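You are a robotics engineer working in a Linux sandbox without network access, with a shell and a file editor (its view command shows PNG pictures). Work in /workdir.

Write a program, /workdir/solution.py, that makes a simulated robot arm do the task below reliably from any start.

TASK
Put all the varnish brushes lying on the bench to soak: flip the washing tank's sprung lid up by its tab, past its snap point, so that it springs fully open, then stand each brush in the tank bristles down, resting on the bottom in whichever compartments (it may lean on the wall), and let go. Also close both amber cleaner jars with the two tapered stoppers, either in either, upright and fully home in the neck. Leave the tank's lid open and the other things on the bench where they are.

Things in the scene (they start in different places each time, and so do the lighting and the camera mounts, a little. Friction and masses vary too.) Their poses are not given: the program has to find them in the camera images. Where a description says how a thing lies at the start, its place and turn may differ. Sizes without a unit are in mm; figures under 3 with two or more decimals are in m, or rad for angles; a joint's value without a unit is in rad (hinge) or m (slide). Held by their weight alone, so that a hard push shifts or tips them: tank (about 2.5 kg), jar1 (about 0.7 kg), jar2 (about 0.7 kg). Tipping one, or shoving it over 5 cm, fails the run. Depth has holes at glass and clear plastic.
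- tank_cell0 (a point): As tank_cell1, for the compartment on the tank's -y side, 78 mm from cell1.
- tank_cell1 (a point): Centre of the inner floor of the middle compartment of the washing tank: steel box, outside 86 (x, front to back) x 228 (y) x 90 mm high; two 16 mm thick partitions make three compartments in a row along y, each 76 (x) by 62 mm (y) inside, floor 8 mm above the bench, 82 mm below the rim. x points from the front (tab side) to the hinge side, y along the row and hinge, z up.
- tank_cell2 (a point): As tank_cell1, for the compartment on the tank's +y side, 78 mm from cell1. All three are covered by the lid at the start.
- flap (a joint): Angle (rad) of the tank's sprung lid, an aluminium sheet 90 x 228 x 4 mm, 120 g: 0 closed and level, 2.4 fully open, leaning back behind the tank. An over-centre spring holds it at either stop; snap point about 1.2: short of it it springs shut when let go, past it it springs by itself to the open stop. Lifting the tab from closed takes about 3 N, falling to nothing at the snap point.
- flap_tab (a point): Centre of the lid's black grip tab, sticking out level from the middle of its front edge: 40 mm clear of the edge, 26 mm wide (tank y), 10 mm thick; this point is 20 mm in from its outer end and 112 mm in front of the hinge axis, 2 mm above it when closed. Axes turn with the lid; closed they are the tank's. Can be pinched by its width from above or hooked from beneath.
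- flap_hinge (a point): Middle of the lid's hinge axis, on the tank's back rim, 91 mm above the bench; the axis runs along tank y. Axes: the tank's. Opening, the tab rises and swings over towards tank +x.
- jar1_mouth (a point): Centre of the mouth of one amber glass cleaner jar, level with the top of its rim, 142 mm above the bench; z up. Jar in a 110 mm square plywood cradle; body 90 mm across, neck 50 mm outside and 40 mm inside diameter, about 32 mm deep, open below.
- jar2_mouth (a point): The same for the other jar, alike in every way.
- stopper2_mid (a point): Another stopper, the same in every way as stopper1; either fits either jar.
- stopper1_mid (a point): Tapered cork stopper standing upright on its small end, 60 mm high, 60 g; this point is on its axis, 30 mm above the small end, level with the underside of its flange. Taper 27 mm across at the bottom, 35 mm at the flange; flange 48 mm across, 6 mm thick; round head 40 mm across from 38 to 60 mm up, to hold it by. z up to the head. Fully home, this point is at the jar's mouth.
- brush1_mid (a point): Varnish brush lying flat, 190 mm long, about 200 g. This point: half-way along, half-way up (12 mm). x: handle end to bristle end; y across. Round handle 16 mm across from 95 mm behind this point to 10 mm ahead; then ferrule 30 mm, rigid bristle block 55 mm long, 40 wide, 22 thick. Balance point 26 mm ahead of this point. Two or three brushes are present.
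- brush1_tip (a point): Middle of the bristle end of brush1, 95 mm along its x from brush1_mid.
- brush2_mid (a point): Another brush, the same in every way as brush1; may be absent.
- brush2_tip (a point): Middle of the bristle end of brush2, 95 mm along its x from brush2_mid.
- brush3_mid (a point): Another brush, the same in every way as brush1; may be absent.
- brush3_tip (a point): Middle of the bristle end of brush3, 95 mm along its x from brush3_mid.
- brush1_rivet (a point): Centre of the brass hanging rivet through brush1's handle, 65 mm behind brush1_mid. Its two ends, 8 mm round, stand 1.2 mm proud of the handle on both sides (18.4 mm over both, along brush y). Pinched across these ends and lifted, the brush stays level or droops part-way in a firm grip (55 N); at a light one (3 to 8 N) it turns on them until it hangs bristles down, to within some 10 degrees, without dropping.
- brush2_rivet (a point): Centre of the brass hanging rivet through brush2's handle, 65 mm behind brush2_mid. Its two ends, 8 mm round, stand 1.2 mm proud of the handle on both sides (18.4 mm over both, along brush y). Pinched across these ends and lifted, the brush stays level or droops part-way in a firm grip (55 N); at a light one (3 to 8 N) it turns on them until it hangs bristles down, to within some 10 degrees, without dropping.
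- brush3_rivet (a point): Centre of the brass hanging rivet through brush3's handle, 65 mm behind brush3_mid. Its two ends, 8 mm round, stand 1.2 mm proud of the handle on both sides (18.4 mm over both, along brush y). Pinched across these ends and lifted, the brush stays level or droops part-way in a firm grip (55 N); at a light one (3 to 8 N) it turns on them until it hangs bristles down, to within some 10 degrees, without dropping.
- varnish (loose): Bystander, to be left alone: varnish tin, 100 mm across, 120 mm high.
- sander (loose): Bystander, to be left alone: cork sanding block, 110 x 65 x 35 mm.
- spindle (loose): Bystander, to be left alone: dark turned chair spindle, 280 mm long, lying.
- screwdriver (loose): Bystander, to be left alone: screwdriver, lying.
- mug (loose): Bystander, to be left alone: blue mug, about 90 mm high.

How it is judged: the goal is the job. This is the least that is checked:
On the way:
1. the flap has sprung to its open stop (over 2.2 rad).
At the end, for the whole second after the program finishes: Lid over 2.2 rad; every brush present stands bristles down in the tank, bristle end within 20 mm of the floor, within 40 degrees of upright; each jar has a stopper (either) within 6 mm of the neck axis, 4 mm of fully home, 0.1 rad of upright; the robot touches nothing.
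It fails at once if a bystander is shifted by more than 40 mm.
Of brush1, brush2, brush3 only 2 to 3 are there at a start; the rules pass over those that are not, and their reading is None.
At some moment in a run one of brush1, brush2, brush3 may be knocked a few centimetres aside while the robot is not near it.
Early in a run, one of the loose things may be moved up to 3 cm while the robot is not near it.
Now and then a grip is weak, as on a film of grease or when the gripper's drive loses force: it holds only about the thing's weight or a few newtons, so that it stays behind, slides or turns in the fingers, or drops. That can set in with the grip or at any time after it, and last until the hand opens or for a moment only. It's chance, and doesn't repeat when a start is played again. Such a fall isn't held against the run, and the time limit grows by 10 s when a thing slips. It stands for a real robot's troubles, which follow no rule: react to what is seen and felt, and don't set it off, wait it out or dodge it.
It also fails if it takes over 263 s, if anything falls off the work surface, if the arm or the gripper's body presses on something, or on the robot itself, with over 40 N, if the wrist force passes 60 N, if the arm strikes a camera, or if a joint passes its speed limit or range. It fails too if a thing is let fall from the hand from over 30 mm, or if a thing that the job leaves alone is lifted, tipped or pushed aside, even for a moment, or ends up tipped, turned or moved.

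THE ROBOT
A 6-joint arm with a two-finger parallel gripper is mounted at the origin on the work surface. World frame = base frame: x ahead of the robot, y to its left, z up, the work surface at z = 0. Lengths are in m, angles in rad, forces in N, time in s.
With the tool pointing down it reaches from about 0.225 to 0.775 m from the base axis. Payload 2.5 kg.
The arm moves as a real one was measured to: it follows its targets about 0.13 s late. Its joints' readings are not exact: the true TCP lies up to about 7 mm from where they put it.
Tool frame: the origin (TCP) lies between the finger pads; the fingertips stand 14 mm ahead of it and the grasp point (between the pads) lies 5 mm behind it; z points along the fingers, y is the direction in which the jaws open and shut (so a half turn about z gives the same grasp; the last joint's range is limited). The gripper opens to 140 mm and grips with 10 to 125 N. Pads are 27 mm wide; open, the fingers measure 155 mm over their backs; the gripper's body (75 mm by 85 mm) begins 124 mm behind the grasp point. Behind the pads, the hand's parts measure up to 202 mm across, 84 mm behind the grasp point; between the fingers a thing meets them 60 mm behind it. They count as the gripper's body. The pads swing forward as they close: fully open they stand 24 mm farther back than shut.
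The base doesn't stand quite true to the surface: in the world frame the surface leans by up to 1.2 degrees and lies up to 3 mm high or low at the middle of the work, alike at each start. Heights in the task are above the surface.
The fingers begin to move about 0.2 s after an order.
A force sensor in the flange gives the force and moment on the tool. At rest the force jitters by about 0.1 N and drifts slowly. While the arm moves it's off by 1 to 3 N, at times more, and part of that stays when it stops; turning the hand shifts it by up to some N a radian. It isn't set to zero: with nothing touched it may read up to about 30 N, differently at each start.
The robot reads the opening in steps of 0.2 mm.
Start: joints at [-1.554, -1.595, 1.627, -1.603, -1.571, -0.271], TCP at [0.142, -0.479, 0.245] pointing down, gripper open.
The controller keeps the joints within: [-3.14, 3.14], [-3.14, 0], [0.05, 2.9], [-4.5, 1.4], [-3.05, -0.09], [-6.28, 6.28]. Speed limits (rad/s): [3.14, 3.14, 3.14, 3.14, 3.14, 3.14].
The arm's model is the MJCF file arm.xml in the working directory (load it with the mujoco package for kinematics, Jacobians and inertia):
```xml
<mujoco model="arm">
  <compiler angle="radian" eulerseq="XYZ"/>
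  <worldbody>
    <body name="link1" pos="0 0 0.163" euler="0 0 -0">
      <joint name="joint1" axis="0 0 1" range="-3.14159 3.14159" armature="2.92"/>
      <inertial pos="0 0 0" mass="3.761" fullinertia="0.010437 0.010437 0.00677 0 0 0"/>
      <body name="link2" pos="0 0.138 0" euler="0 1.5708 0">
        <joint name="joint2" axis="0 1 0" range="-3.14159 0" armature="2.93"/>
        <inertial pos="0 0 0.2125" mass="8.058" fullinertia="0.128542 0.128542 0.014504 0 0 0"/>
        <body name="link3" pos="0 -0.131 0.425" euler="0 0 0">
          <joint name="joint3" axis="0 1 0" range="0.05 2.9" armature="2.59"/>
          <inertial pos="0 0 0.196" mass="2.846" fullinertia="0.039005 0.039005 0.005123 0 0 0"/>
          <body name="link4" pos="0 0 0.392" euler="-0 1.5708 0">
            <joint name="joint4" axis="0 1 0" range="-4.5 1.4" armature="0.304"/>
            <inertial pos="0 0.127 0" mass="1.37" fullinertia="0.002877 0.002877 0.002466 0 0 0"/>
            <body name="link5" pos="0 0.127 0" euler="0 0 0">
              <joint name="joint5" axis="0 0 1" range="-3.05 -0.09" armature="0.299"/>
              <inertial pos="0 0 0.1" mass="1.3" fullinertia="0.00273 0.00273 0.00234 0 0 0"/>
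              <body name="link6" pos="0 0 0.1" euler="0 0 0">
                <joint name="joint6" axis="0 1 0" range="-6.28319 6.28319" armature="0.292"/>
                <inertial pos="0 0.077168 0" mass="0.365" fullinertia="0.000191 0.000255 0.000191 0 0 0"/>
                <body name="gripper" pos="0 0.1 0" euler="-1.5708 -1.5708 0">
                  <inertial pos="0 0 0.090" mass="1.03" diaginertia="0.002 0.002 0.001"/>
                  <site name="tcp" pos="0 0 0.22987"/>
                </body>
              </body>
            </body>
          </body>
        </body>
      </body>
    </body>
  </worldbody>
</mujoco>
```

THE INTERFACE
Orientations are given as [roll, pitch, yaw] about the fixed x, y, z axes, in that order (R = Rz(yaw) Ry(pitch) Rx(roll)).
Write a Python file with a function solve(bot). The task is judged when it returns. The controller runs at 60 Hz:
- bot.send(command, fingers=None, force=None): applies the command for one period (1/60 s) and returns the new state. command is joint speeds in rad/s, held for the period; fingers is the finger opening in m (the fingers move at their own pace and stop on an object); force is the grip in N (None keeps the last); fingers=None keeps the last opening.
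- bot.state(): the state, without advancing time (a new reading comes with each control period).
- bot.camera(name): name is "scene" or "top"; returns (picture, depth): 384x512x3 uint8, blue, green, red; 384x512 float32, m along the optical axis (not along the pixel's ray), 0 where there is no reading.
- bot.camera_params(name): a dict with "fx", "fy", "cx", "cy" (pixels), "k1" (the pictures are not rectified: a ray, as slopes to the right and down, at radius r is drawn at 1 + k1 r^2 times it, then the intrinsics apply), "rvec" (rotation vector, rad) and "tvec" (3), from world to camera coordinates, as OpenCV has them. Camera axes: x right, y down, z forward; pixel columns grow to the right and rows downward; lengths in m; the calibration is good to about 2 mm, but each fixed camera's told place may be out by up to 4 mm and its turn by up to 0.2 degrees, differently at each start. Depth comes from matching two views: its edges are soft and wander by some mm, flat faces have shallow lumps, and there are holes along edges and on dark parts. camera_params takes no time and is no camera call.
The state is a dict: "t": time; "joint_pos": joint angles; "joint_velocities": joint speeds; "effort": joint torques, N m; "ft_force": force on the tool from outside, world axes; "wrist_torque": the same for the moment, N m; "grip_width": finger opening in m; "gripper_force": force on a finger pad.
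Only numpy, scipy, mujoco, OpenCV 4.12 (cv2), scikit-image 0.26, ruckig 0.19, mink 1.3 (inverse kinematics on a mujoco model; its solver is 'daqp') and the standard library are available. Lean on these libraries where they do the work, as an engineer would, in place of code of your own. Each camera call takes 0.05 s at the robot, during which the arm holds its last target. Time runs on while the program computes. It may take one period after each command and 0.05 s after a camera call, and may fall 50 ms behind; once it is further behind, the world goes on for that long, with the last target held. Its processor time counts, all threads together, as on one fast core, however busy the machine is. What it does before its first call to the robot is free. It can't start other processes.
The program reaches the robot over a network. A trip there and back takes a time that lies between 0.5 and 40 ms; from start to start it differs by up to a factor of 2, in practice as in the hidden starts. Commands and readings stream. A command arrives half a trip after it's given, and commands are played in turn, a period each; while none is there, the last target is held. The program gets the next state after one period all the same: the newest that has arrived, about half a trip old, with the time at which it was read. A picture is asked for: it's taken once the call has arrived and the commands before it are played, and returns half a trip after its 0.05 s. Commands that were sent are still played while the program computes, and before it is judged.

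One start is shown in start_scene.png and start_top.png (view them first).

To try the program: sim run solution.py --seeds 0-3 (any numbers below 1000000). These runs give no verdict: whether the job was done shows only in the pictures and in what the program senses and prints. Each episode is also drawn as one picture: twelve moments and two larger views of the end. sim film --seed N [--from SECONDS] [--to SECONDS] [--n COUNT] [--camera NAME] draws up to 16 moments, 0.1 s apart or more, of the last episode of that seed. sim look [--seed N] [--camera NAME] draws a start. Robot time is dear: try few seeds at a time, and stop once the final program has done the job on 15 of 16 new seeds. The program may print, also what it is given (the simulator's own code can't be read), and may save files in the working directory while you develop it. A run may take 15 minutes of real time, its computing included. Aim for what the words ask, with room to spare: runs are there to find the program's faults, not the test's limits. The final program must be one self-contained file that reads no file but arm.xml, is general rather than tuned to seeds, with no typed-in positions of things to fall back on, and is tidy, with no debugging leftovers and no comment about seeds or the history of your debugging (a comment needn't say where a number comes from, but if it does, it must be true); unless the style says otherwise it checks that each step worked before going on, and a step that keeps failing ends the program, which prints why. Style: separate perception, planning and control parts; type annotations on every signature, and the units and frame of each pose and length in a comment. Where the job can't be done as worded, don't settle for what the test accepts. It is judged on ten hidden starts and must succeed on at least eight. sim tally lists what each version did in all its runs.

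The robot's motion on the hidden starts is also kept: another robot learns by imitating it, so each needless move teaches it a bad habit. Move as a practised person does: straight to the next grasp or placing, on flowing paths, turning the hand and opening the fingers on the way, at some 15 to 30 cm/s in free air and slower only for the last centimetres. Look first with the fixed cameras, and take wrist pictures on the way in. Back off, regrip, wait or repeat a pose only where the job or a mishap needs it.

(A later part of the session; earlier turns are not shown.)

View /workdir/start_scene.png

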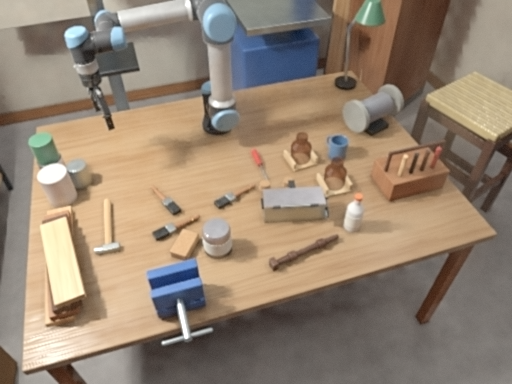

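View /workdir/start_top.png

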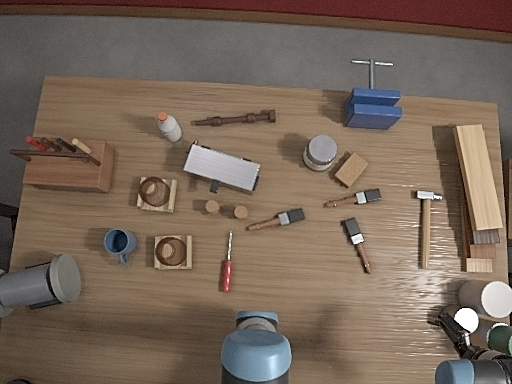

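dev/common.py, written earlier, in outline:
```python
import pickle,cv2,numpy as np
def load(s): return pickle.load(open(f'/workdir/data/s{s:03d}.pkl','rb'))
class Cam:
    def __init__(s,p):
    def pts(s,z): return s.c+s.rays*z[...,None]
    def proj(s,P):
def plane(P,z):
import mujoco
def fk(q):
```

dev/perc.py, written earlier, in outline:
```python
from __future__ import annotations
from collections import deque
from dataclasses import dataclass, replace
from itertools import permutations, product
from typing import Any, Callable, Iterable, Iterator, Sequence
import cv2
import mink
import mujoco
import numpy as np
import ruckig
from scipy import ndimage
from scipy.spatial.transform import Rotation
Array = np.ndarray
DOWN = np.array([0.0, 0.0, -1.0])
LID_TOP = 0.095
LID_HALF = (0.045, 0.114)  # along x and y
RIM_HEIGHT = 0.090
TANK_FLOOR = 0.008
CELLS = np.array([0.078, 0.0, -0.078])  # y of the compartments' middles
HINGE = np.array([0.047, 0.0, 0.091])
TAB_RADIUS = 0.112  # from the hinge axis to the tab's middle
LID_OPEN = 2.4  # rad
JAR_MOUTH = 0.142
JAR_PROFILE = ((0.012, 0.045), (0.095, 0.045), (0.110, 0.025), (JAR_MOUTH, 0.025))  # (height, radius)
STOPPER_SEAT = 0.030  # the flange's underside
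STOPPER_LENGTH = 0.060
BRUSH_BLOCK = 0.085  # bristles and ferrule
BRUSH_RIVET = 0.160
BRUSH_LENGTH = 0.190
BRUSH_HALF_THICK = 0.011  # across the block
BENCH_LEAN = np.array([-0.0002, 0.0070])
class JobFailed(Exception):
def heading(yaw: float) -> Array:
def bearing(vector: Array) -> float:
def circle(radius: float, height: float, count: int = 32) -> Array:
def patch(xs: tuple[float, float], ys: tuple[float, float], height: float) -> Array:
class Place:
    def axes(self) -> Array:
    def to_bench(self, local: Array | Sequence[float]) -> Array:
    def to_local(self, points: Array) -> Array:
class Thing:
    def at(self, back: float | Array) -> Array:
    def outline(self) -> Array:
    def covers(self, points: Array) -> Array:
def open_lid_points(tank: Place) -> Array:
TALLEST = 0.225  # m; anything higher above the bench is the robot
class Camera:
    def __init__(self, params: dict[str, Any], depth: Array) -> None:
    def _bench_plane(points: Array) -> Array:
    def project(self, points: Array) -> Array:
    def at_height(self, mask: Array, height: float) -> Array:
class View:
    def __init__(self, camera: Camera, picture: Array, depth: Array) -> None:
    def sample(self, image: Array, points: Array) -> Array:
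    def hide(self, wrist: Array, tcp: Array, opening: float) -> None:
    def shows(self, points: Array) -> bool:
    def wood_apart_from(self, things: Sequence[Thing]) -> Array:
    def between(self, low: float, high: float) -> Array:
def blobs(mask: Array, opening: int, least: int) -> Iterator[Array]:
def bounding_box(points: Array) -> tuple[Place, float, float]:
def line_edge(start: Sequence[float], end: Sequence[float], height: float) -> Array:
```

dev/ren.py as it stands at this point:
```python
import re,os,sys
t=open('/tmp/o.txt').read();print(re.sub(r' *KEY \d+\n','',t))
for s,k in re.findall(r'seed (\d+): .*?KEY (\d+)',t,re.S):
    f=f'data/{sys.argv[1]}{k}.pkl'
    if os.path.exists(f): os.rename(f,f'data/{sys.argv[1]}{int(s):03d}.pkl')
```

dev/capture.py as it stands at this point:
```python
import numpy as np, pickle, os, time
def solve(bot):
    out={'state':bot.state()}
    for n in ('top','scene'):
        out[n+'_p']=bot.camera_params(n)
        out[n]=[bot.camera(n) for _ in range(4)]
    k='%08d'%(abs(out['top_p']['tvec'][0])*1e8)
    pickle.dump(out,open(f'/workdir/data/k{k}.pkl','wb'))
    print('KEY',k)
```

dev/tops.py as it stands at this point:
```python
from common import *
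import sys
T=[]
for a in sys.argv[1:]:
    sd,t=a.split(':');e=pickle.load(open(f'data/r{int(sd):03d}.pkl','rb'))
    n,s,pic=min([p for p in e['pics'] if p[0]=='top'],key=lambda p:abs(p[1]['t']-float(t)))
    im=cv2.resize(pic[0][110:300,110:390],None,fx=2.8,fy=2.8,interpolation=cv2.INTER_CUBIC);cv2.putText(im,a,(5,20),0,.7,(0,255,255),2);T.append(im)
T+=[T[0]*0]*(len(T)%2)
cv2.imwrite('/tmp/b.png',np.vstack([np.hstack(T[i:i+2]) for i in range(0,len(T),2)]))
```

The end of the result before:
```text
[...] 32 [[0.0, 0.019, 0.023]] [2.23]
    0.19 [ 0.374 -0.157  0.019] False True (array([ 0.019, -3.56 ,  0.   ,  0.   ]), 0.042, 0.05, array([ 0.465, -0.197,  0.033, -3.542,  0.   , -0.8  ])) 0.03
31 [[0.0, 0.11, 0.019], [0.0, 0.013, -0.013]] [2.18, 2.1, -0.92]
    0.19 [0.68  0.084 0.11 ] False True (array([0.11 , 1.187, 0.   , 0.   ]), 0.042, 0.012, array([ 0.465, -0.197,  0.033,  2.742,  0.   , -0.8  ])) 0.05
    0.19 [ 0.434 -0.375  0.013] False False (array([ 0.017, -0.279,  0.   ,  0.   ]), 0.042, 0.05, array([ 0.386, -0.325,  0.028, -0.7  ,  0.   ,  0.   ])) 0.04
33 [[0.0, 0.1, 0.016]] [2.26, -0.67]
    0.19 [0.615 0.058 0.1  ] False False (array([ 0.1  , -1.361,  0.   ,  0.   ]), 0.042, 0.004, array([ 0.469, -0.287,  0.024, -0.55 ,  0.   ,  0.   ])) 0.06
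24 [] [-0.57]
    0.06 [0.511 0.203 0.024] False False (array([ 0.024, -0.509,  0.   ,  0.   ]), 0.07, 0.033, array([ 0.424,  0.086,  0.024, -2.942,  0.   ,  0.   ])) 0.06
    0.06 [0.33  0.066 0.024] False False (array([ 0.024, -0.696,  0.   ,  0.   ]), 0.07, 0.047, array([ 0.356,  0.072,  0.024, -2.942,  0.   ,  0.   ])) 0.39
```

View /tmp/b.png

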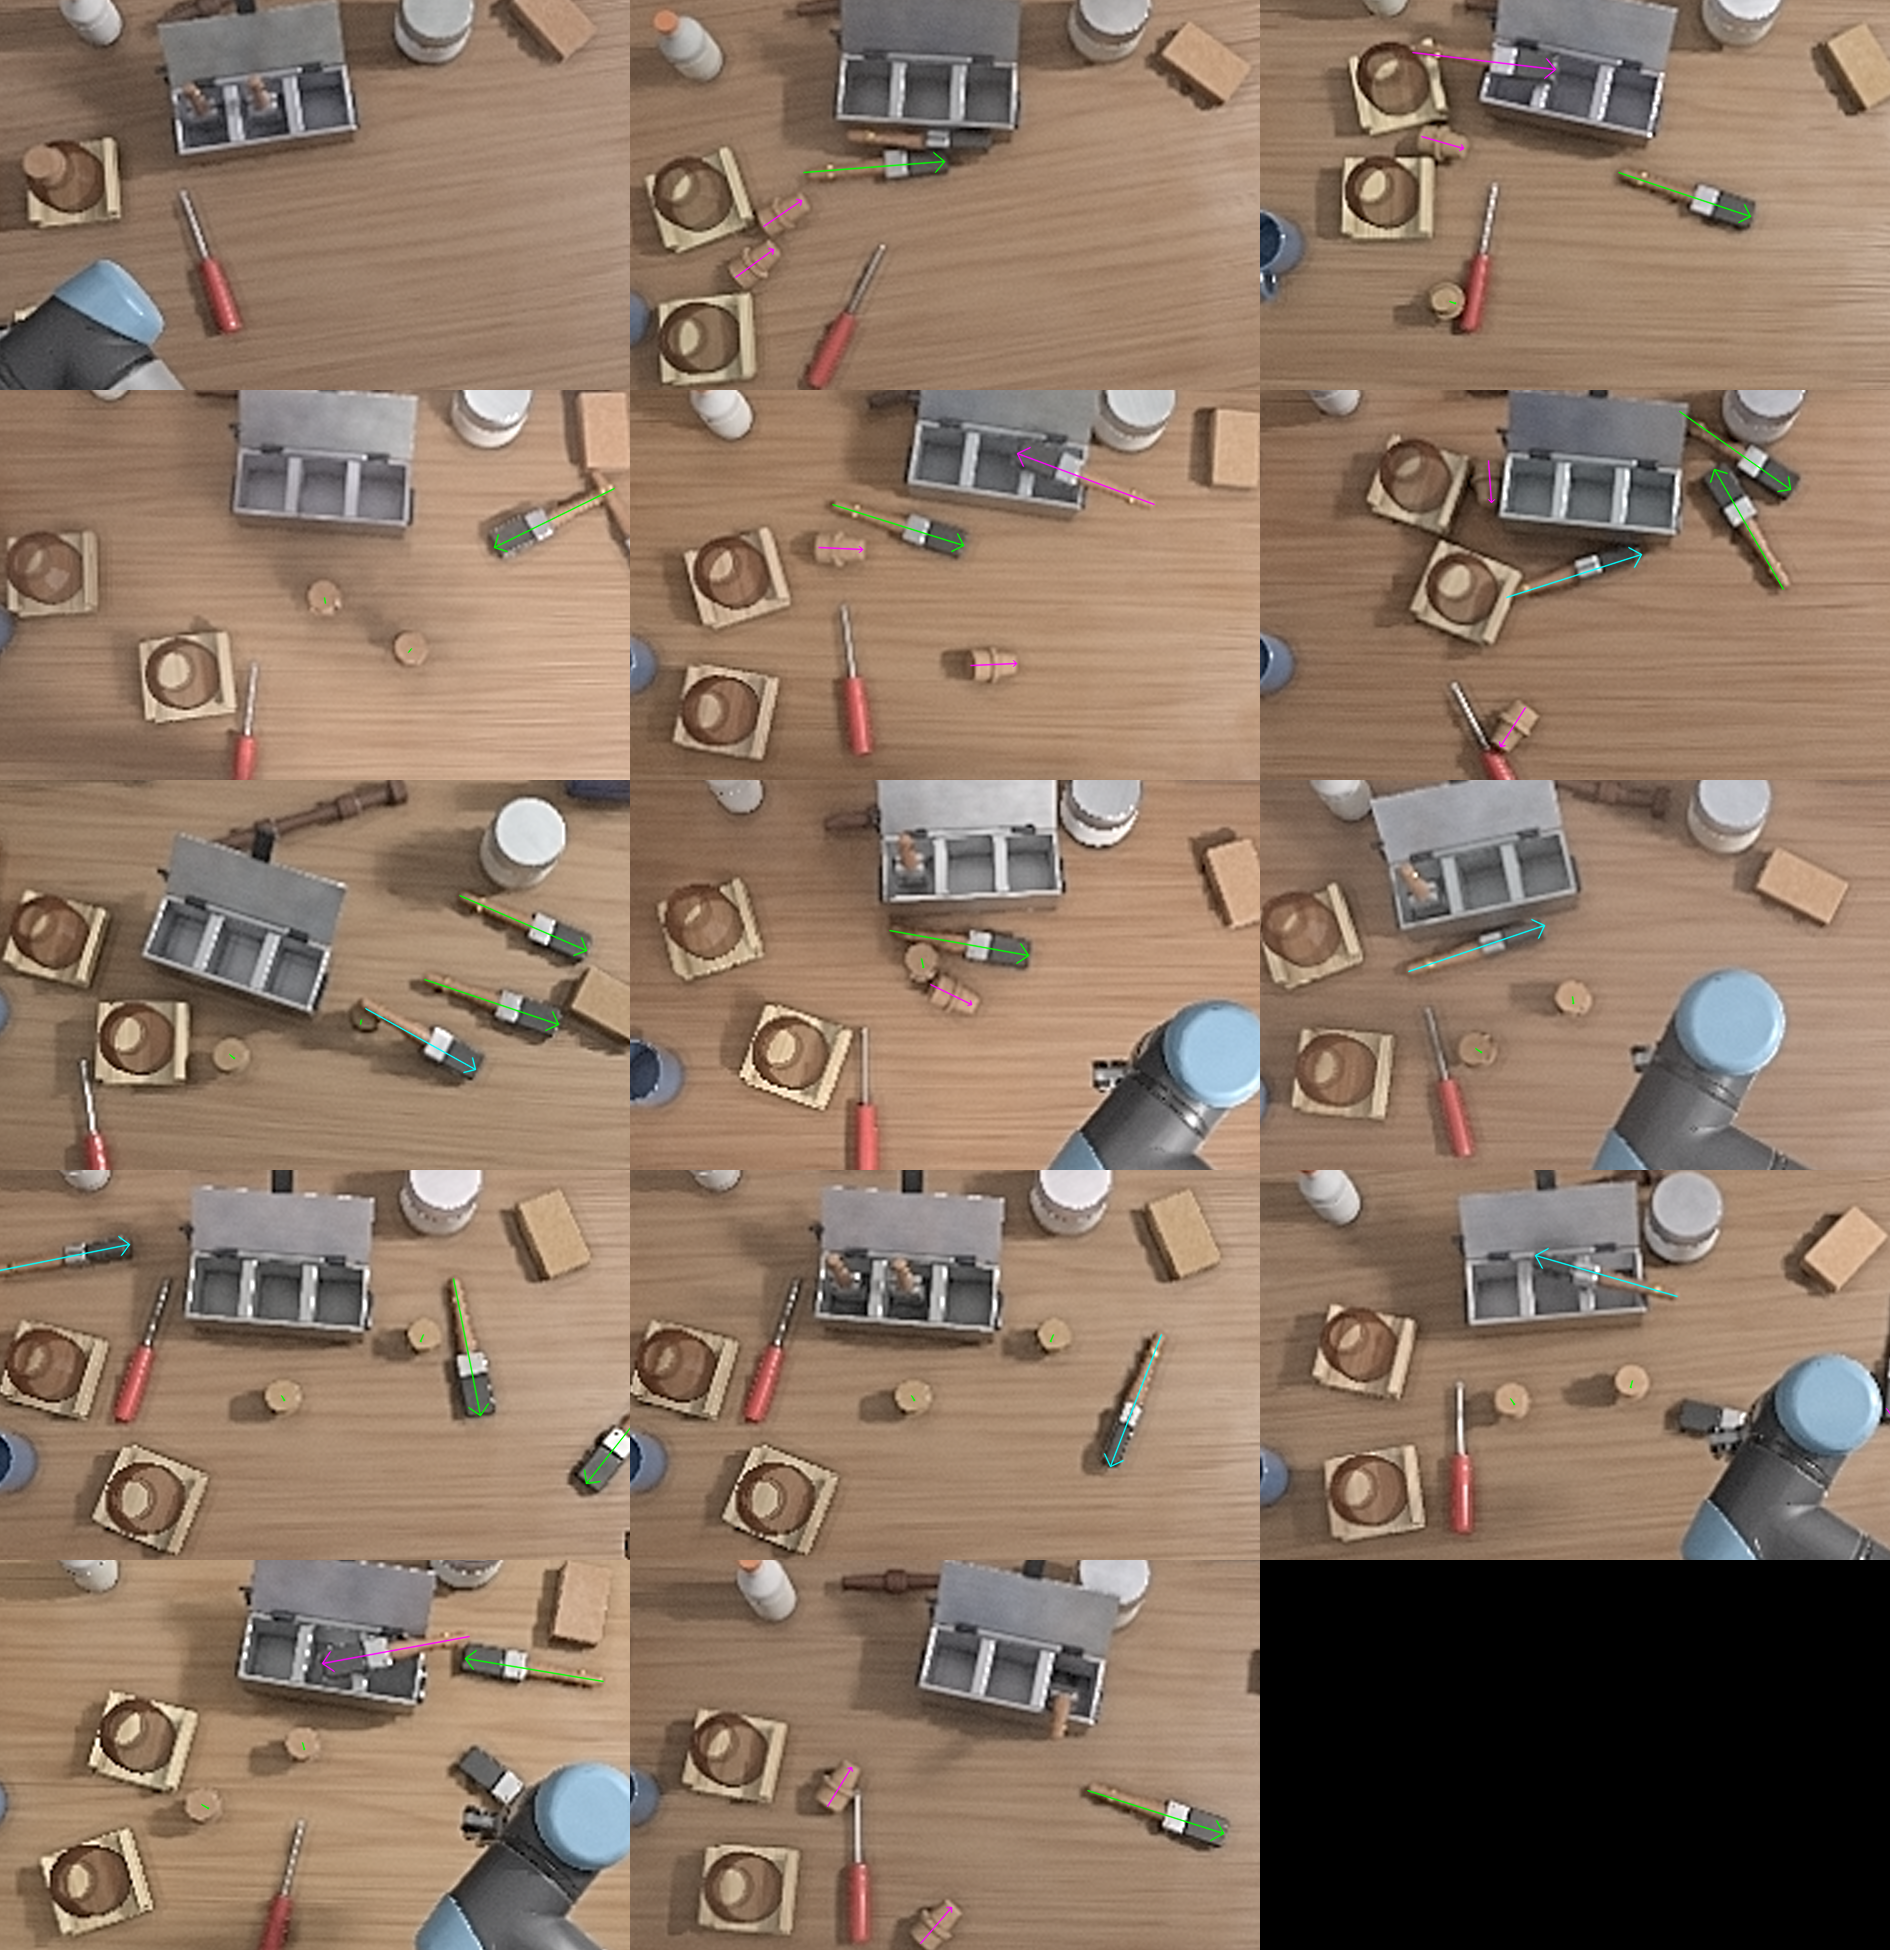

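```bash
cd /workdir; sed -i 's/range(4)/range(1)/' dev/capture.py; sim run dev/capture.py --seeds 20-99 > /tmp/o.txt; python - <<'E'
import re,os
t=open('/tmp/o.txt').read()
for s,k in re.findall(r'seed (\d+): ran.*?KEY (\d+)',t,re.S): os.rename(f'data/k{k}.pkl',f'data/s{int(s):03d}.pkl')
E
cat > dev/nom.py <<'E'
from common import *
import perc as S,sys,time,mujoco
np.set_printoptions(suppress=True,linewidth=200,precision=3)
T=[];model=mujoco.MjModel.from_xml_path('arm.xml');N=[];FL=[];G=[]
for sd in range(100):
    d=load(sd);pic=d['top'][0];cam=S.Camera(d['top_p'],pic[1]);v=S.View(cam,*pic);q=d['state']['joint_pos'];p,r=fk(q);v.hide(p-.33*r[:,2],p,.14)
    S.DBG.clear();tk=S.find_closed_tank(v);J=S.find_jars(v);B=S.find_flat_brushes(v);St=S.find_upright_stoppers(v);N.append(len(B));bad=[]
    FL+=[(sd,*x[1:6]) for x in S.DBG if x[0]=='flat']
    if tk is None or len(J)!=2 or len(St)!=2 or len(B) not in(2,3): bad.append(('count',tk is not None,len(J),len(St),len(B)))
    if tk is not None and len(J)==2:
        ey=S.Eyes(None);ey._tops=np.where(v.valid[...,None],v.points,0)
        obs=np.vstack([ey.tops()]+[j+S.circle(r,h) for j in J for h,r in S.JAR_PROFILE[1:]])
        g=S.clearance(S.lid_arc(tk,0)[0],.05,obs[np.abs(tk.to_local(obs)[:,:2]-[-.02,0]).__gt__([.08,.125]).any(1)])
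        if g<.01: bad.append(('tab',g))
        obs=np.vstack([obs,S.open_lid_points(tk)])
        P=S.Planner(model,q,S.hand_pose(p,-1.28),obs)
        for b in B:
            pl=P.pinch_rivet(b,tk);G.append(pl.grasp.gap if pl else 0)
            if pl is None or pl.grasp.gap<.006 or pl.grasp.pose[4] or pl.grasp.opening<.04: bad.append(('brush',b.tip[:2],pl and (round(pl.grasp.gap,3),pl.grasp.pose[4],pl.grasp.opening),pl is None and P.move_brush(b) is not None))
            if np.hypot(*b.at(.16)[:2])>.74: bad.append(('far',np.hypot(*b.at(.16)[:2])))
        obs=np.vstack([obs]+[tk.to_bench(S.circle(.01,.2,8)+[0,y,0]) for y in S.CELLS]);P=S.Planner(model,q,S.hand_pose(p,0),obs)
        for s in St:
            for j in J:
                pl=P.take_stopper(s,j+[0,0,.112])
                if pl is None or pl.grasp.gap<.01: bad.append(('stopper',pl and pl.grasp.gap))
        far=max(np.hypot(*tk.to_bench([0,.078,0])[:2]),*np.hypot(*np.array(J)[:,:2].T))
        if far>.73: bad.append(('far',far))
    if bad:
        print(sd,bad);im=cv2.resize(pic[0],None,fx=1.7,fy=1.7,interpolation=cv2.INTER_CUBIC)
        for t in B+St:
            a,b=((cam.project(t.at(np.array([t.length,0])))+.5)*1.7).astype(int);cv2.arrowedLine(im,a,b,(0,255,0),1,cv2.LINE_AA)
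        im=im[170:510,160:740].copy();cv2.putText(im,str(sd),(5,20),0,.7,(0,255,255),2);T.append(im)
print(np.bincount(N),np.sort(G)[:15]);FL=np.array(FL)
ok=(FL[:,1]>68)&(FL[:,1]<100)&(FL[:,2]>28)&(FL[:,2]<50)&(FL[:,3]>1.25)&(FL[:,4]>.35)&(FL[:,5]<20)
print(FL[ok].min(0),FL[ok].max(0));print(FL[~ok&(FL[:,3]>1.4)&(FL[:,4]>.3)])
T=T[:18];T+=[T[0]*0]*(-len(T)%3)
cv2.imwrite('/tmp/b.png',np.vstack([np.hstack(T[i:i+3]) for i in range(0,len(T),3)]))
E
python dev/nom.py | sed 's/np.float64//g'
```

View /tmp/b.png

```text
22 [('brush', array([ 0.508, -0.164]), (0.014, (-0.25), 0.042), False)]
28 [('brush', array([ 0.606, -0.3  ]), None, False)]
45 [('brush', array([ 0.5  , -0.253]), None, True)]
77 [('brush', array([ 0.451, -0.118]), (0.003, (0.5), 0.032), False)]
80 [('brush', array([ 0.54 , -0.249]), (0.003, (0.0), 0.032), False)]
83 [('brush', array([ 0.567, -0.193]), (0.006, (-0.25), 0.032), False)]
92 [('brush', array([ 0.644, -0.1  ]), (0.005, (0.0), 0.042), False)]
93 [('brush', array([ 0.614, -0.334]), (0.003, (0.25), 0.042), False)]
95 [('count', True, 2, 3, 2), ('stopper', None), ('stopper', None)]
[ 0  0 58 42] [0.    0.    0.003 0.003 0.003 0.005 0.006 0.008 0.008 0.008 0.009 0.009 0.01  0.011 0.011]
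[ 0.   72.46 30.32  1.38  0.59  9.34] [99.   93.12 41.94  2.49  0.87 16.8 ]
[]
```

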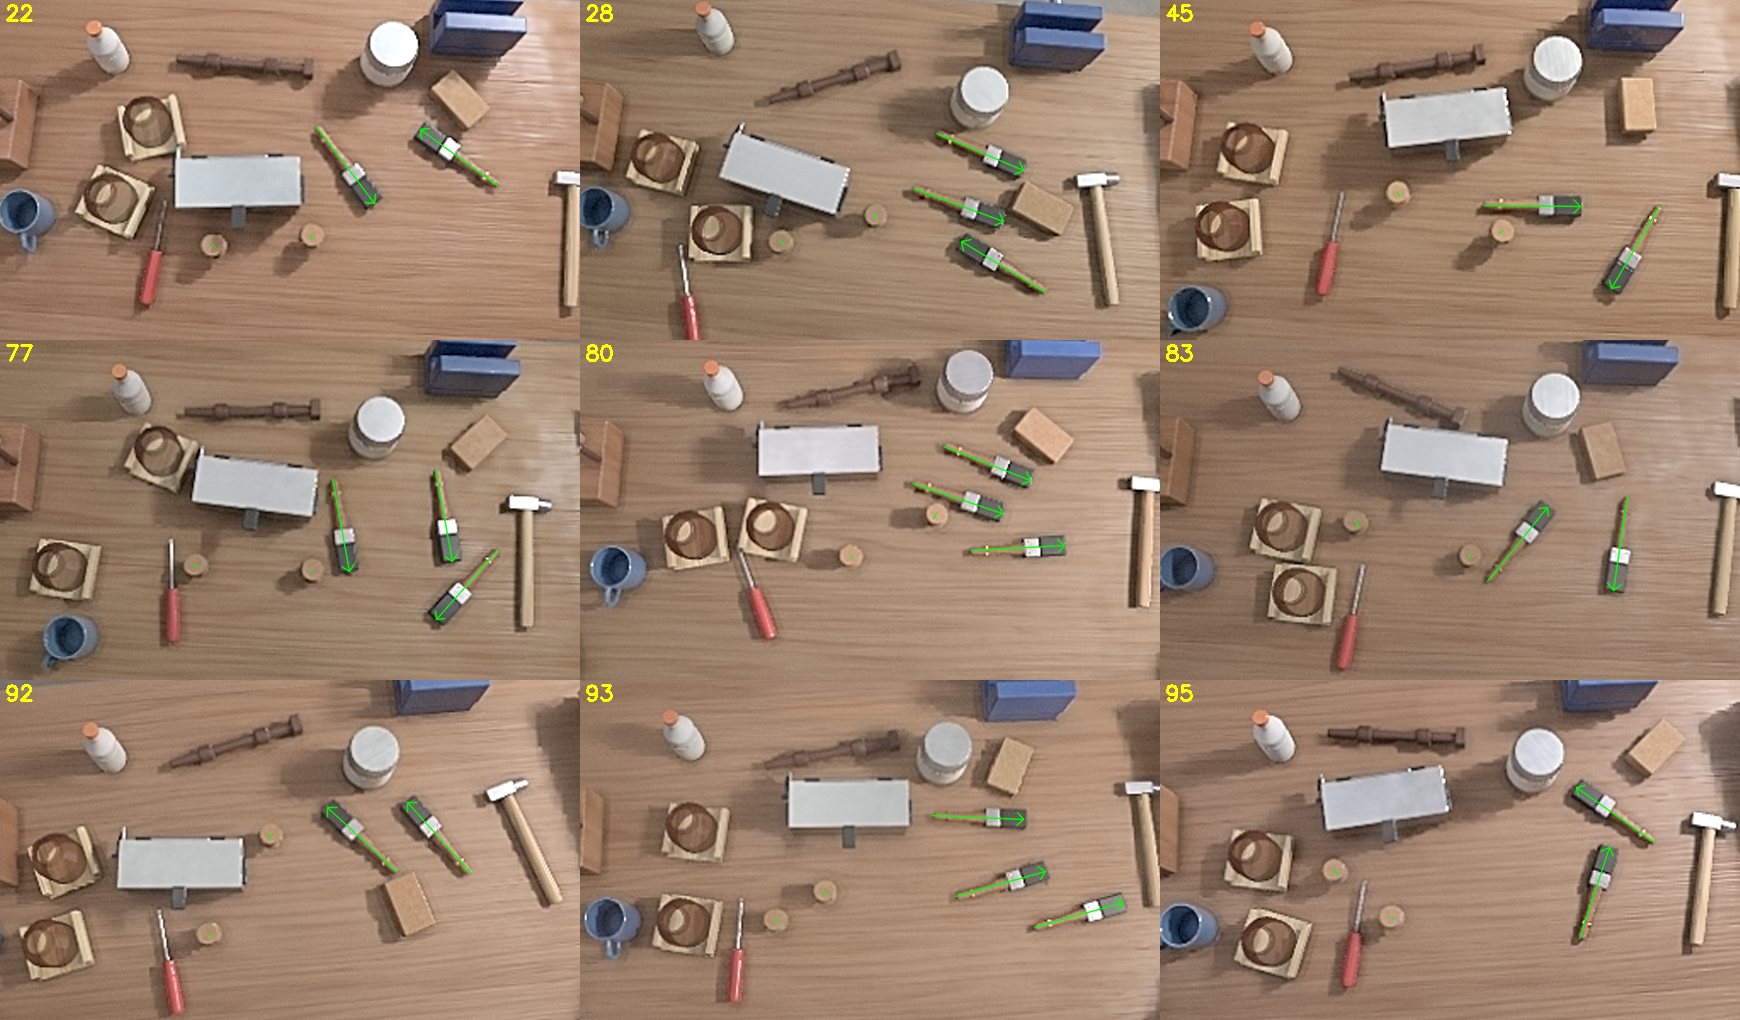

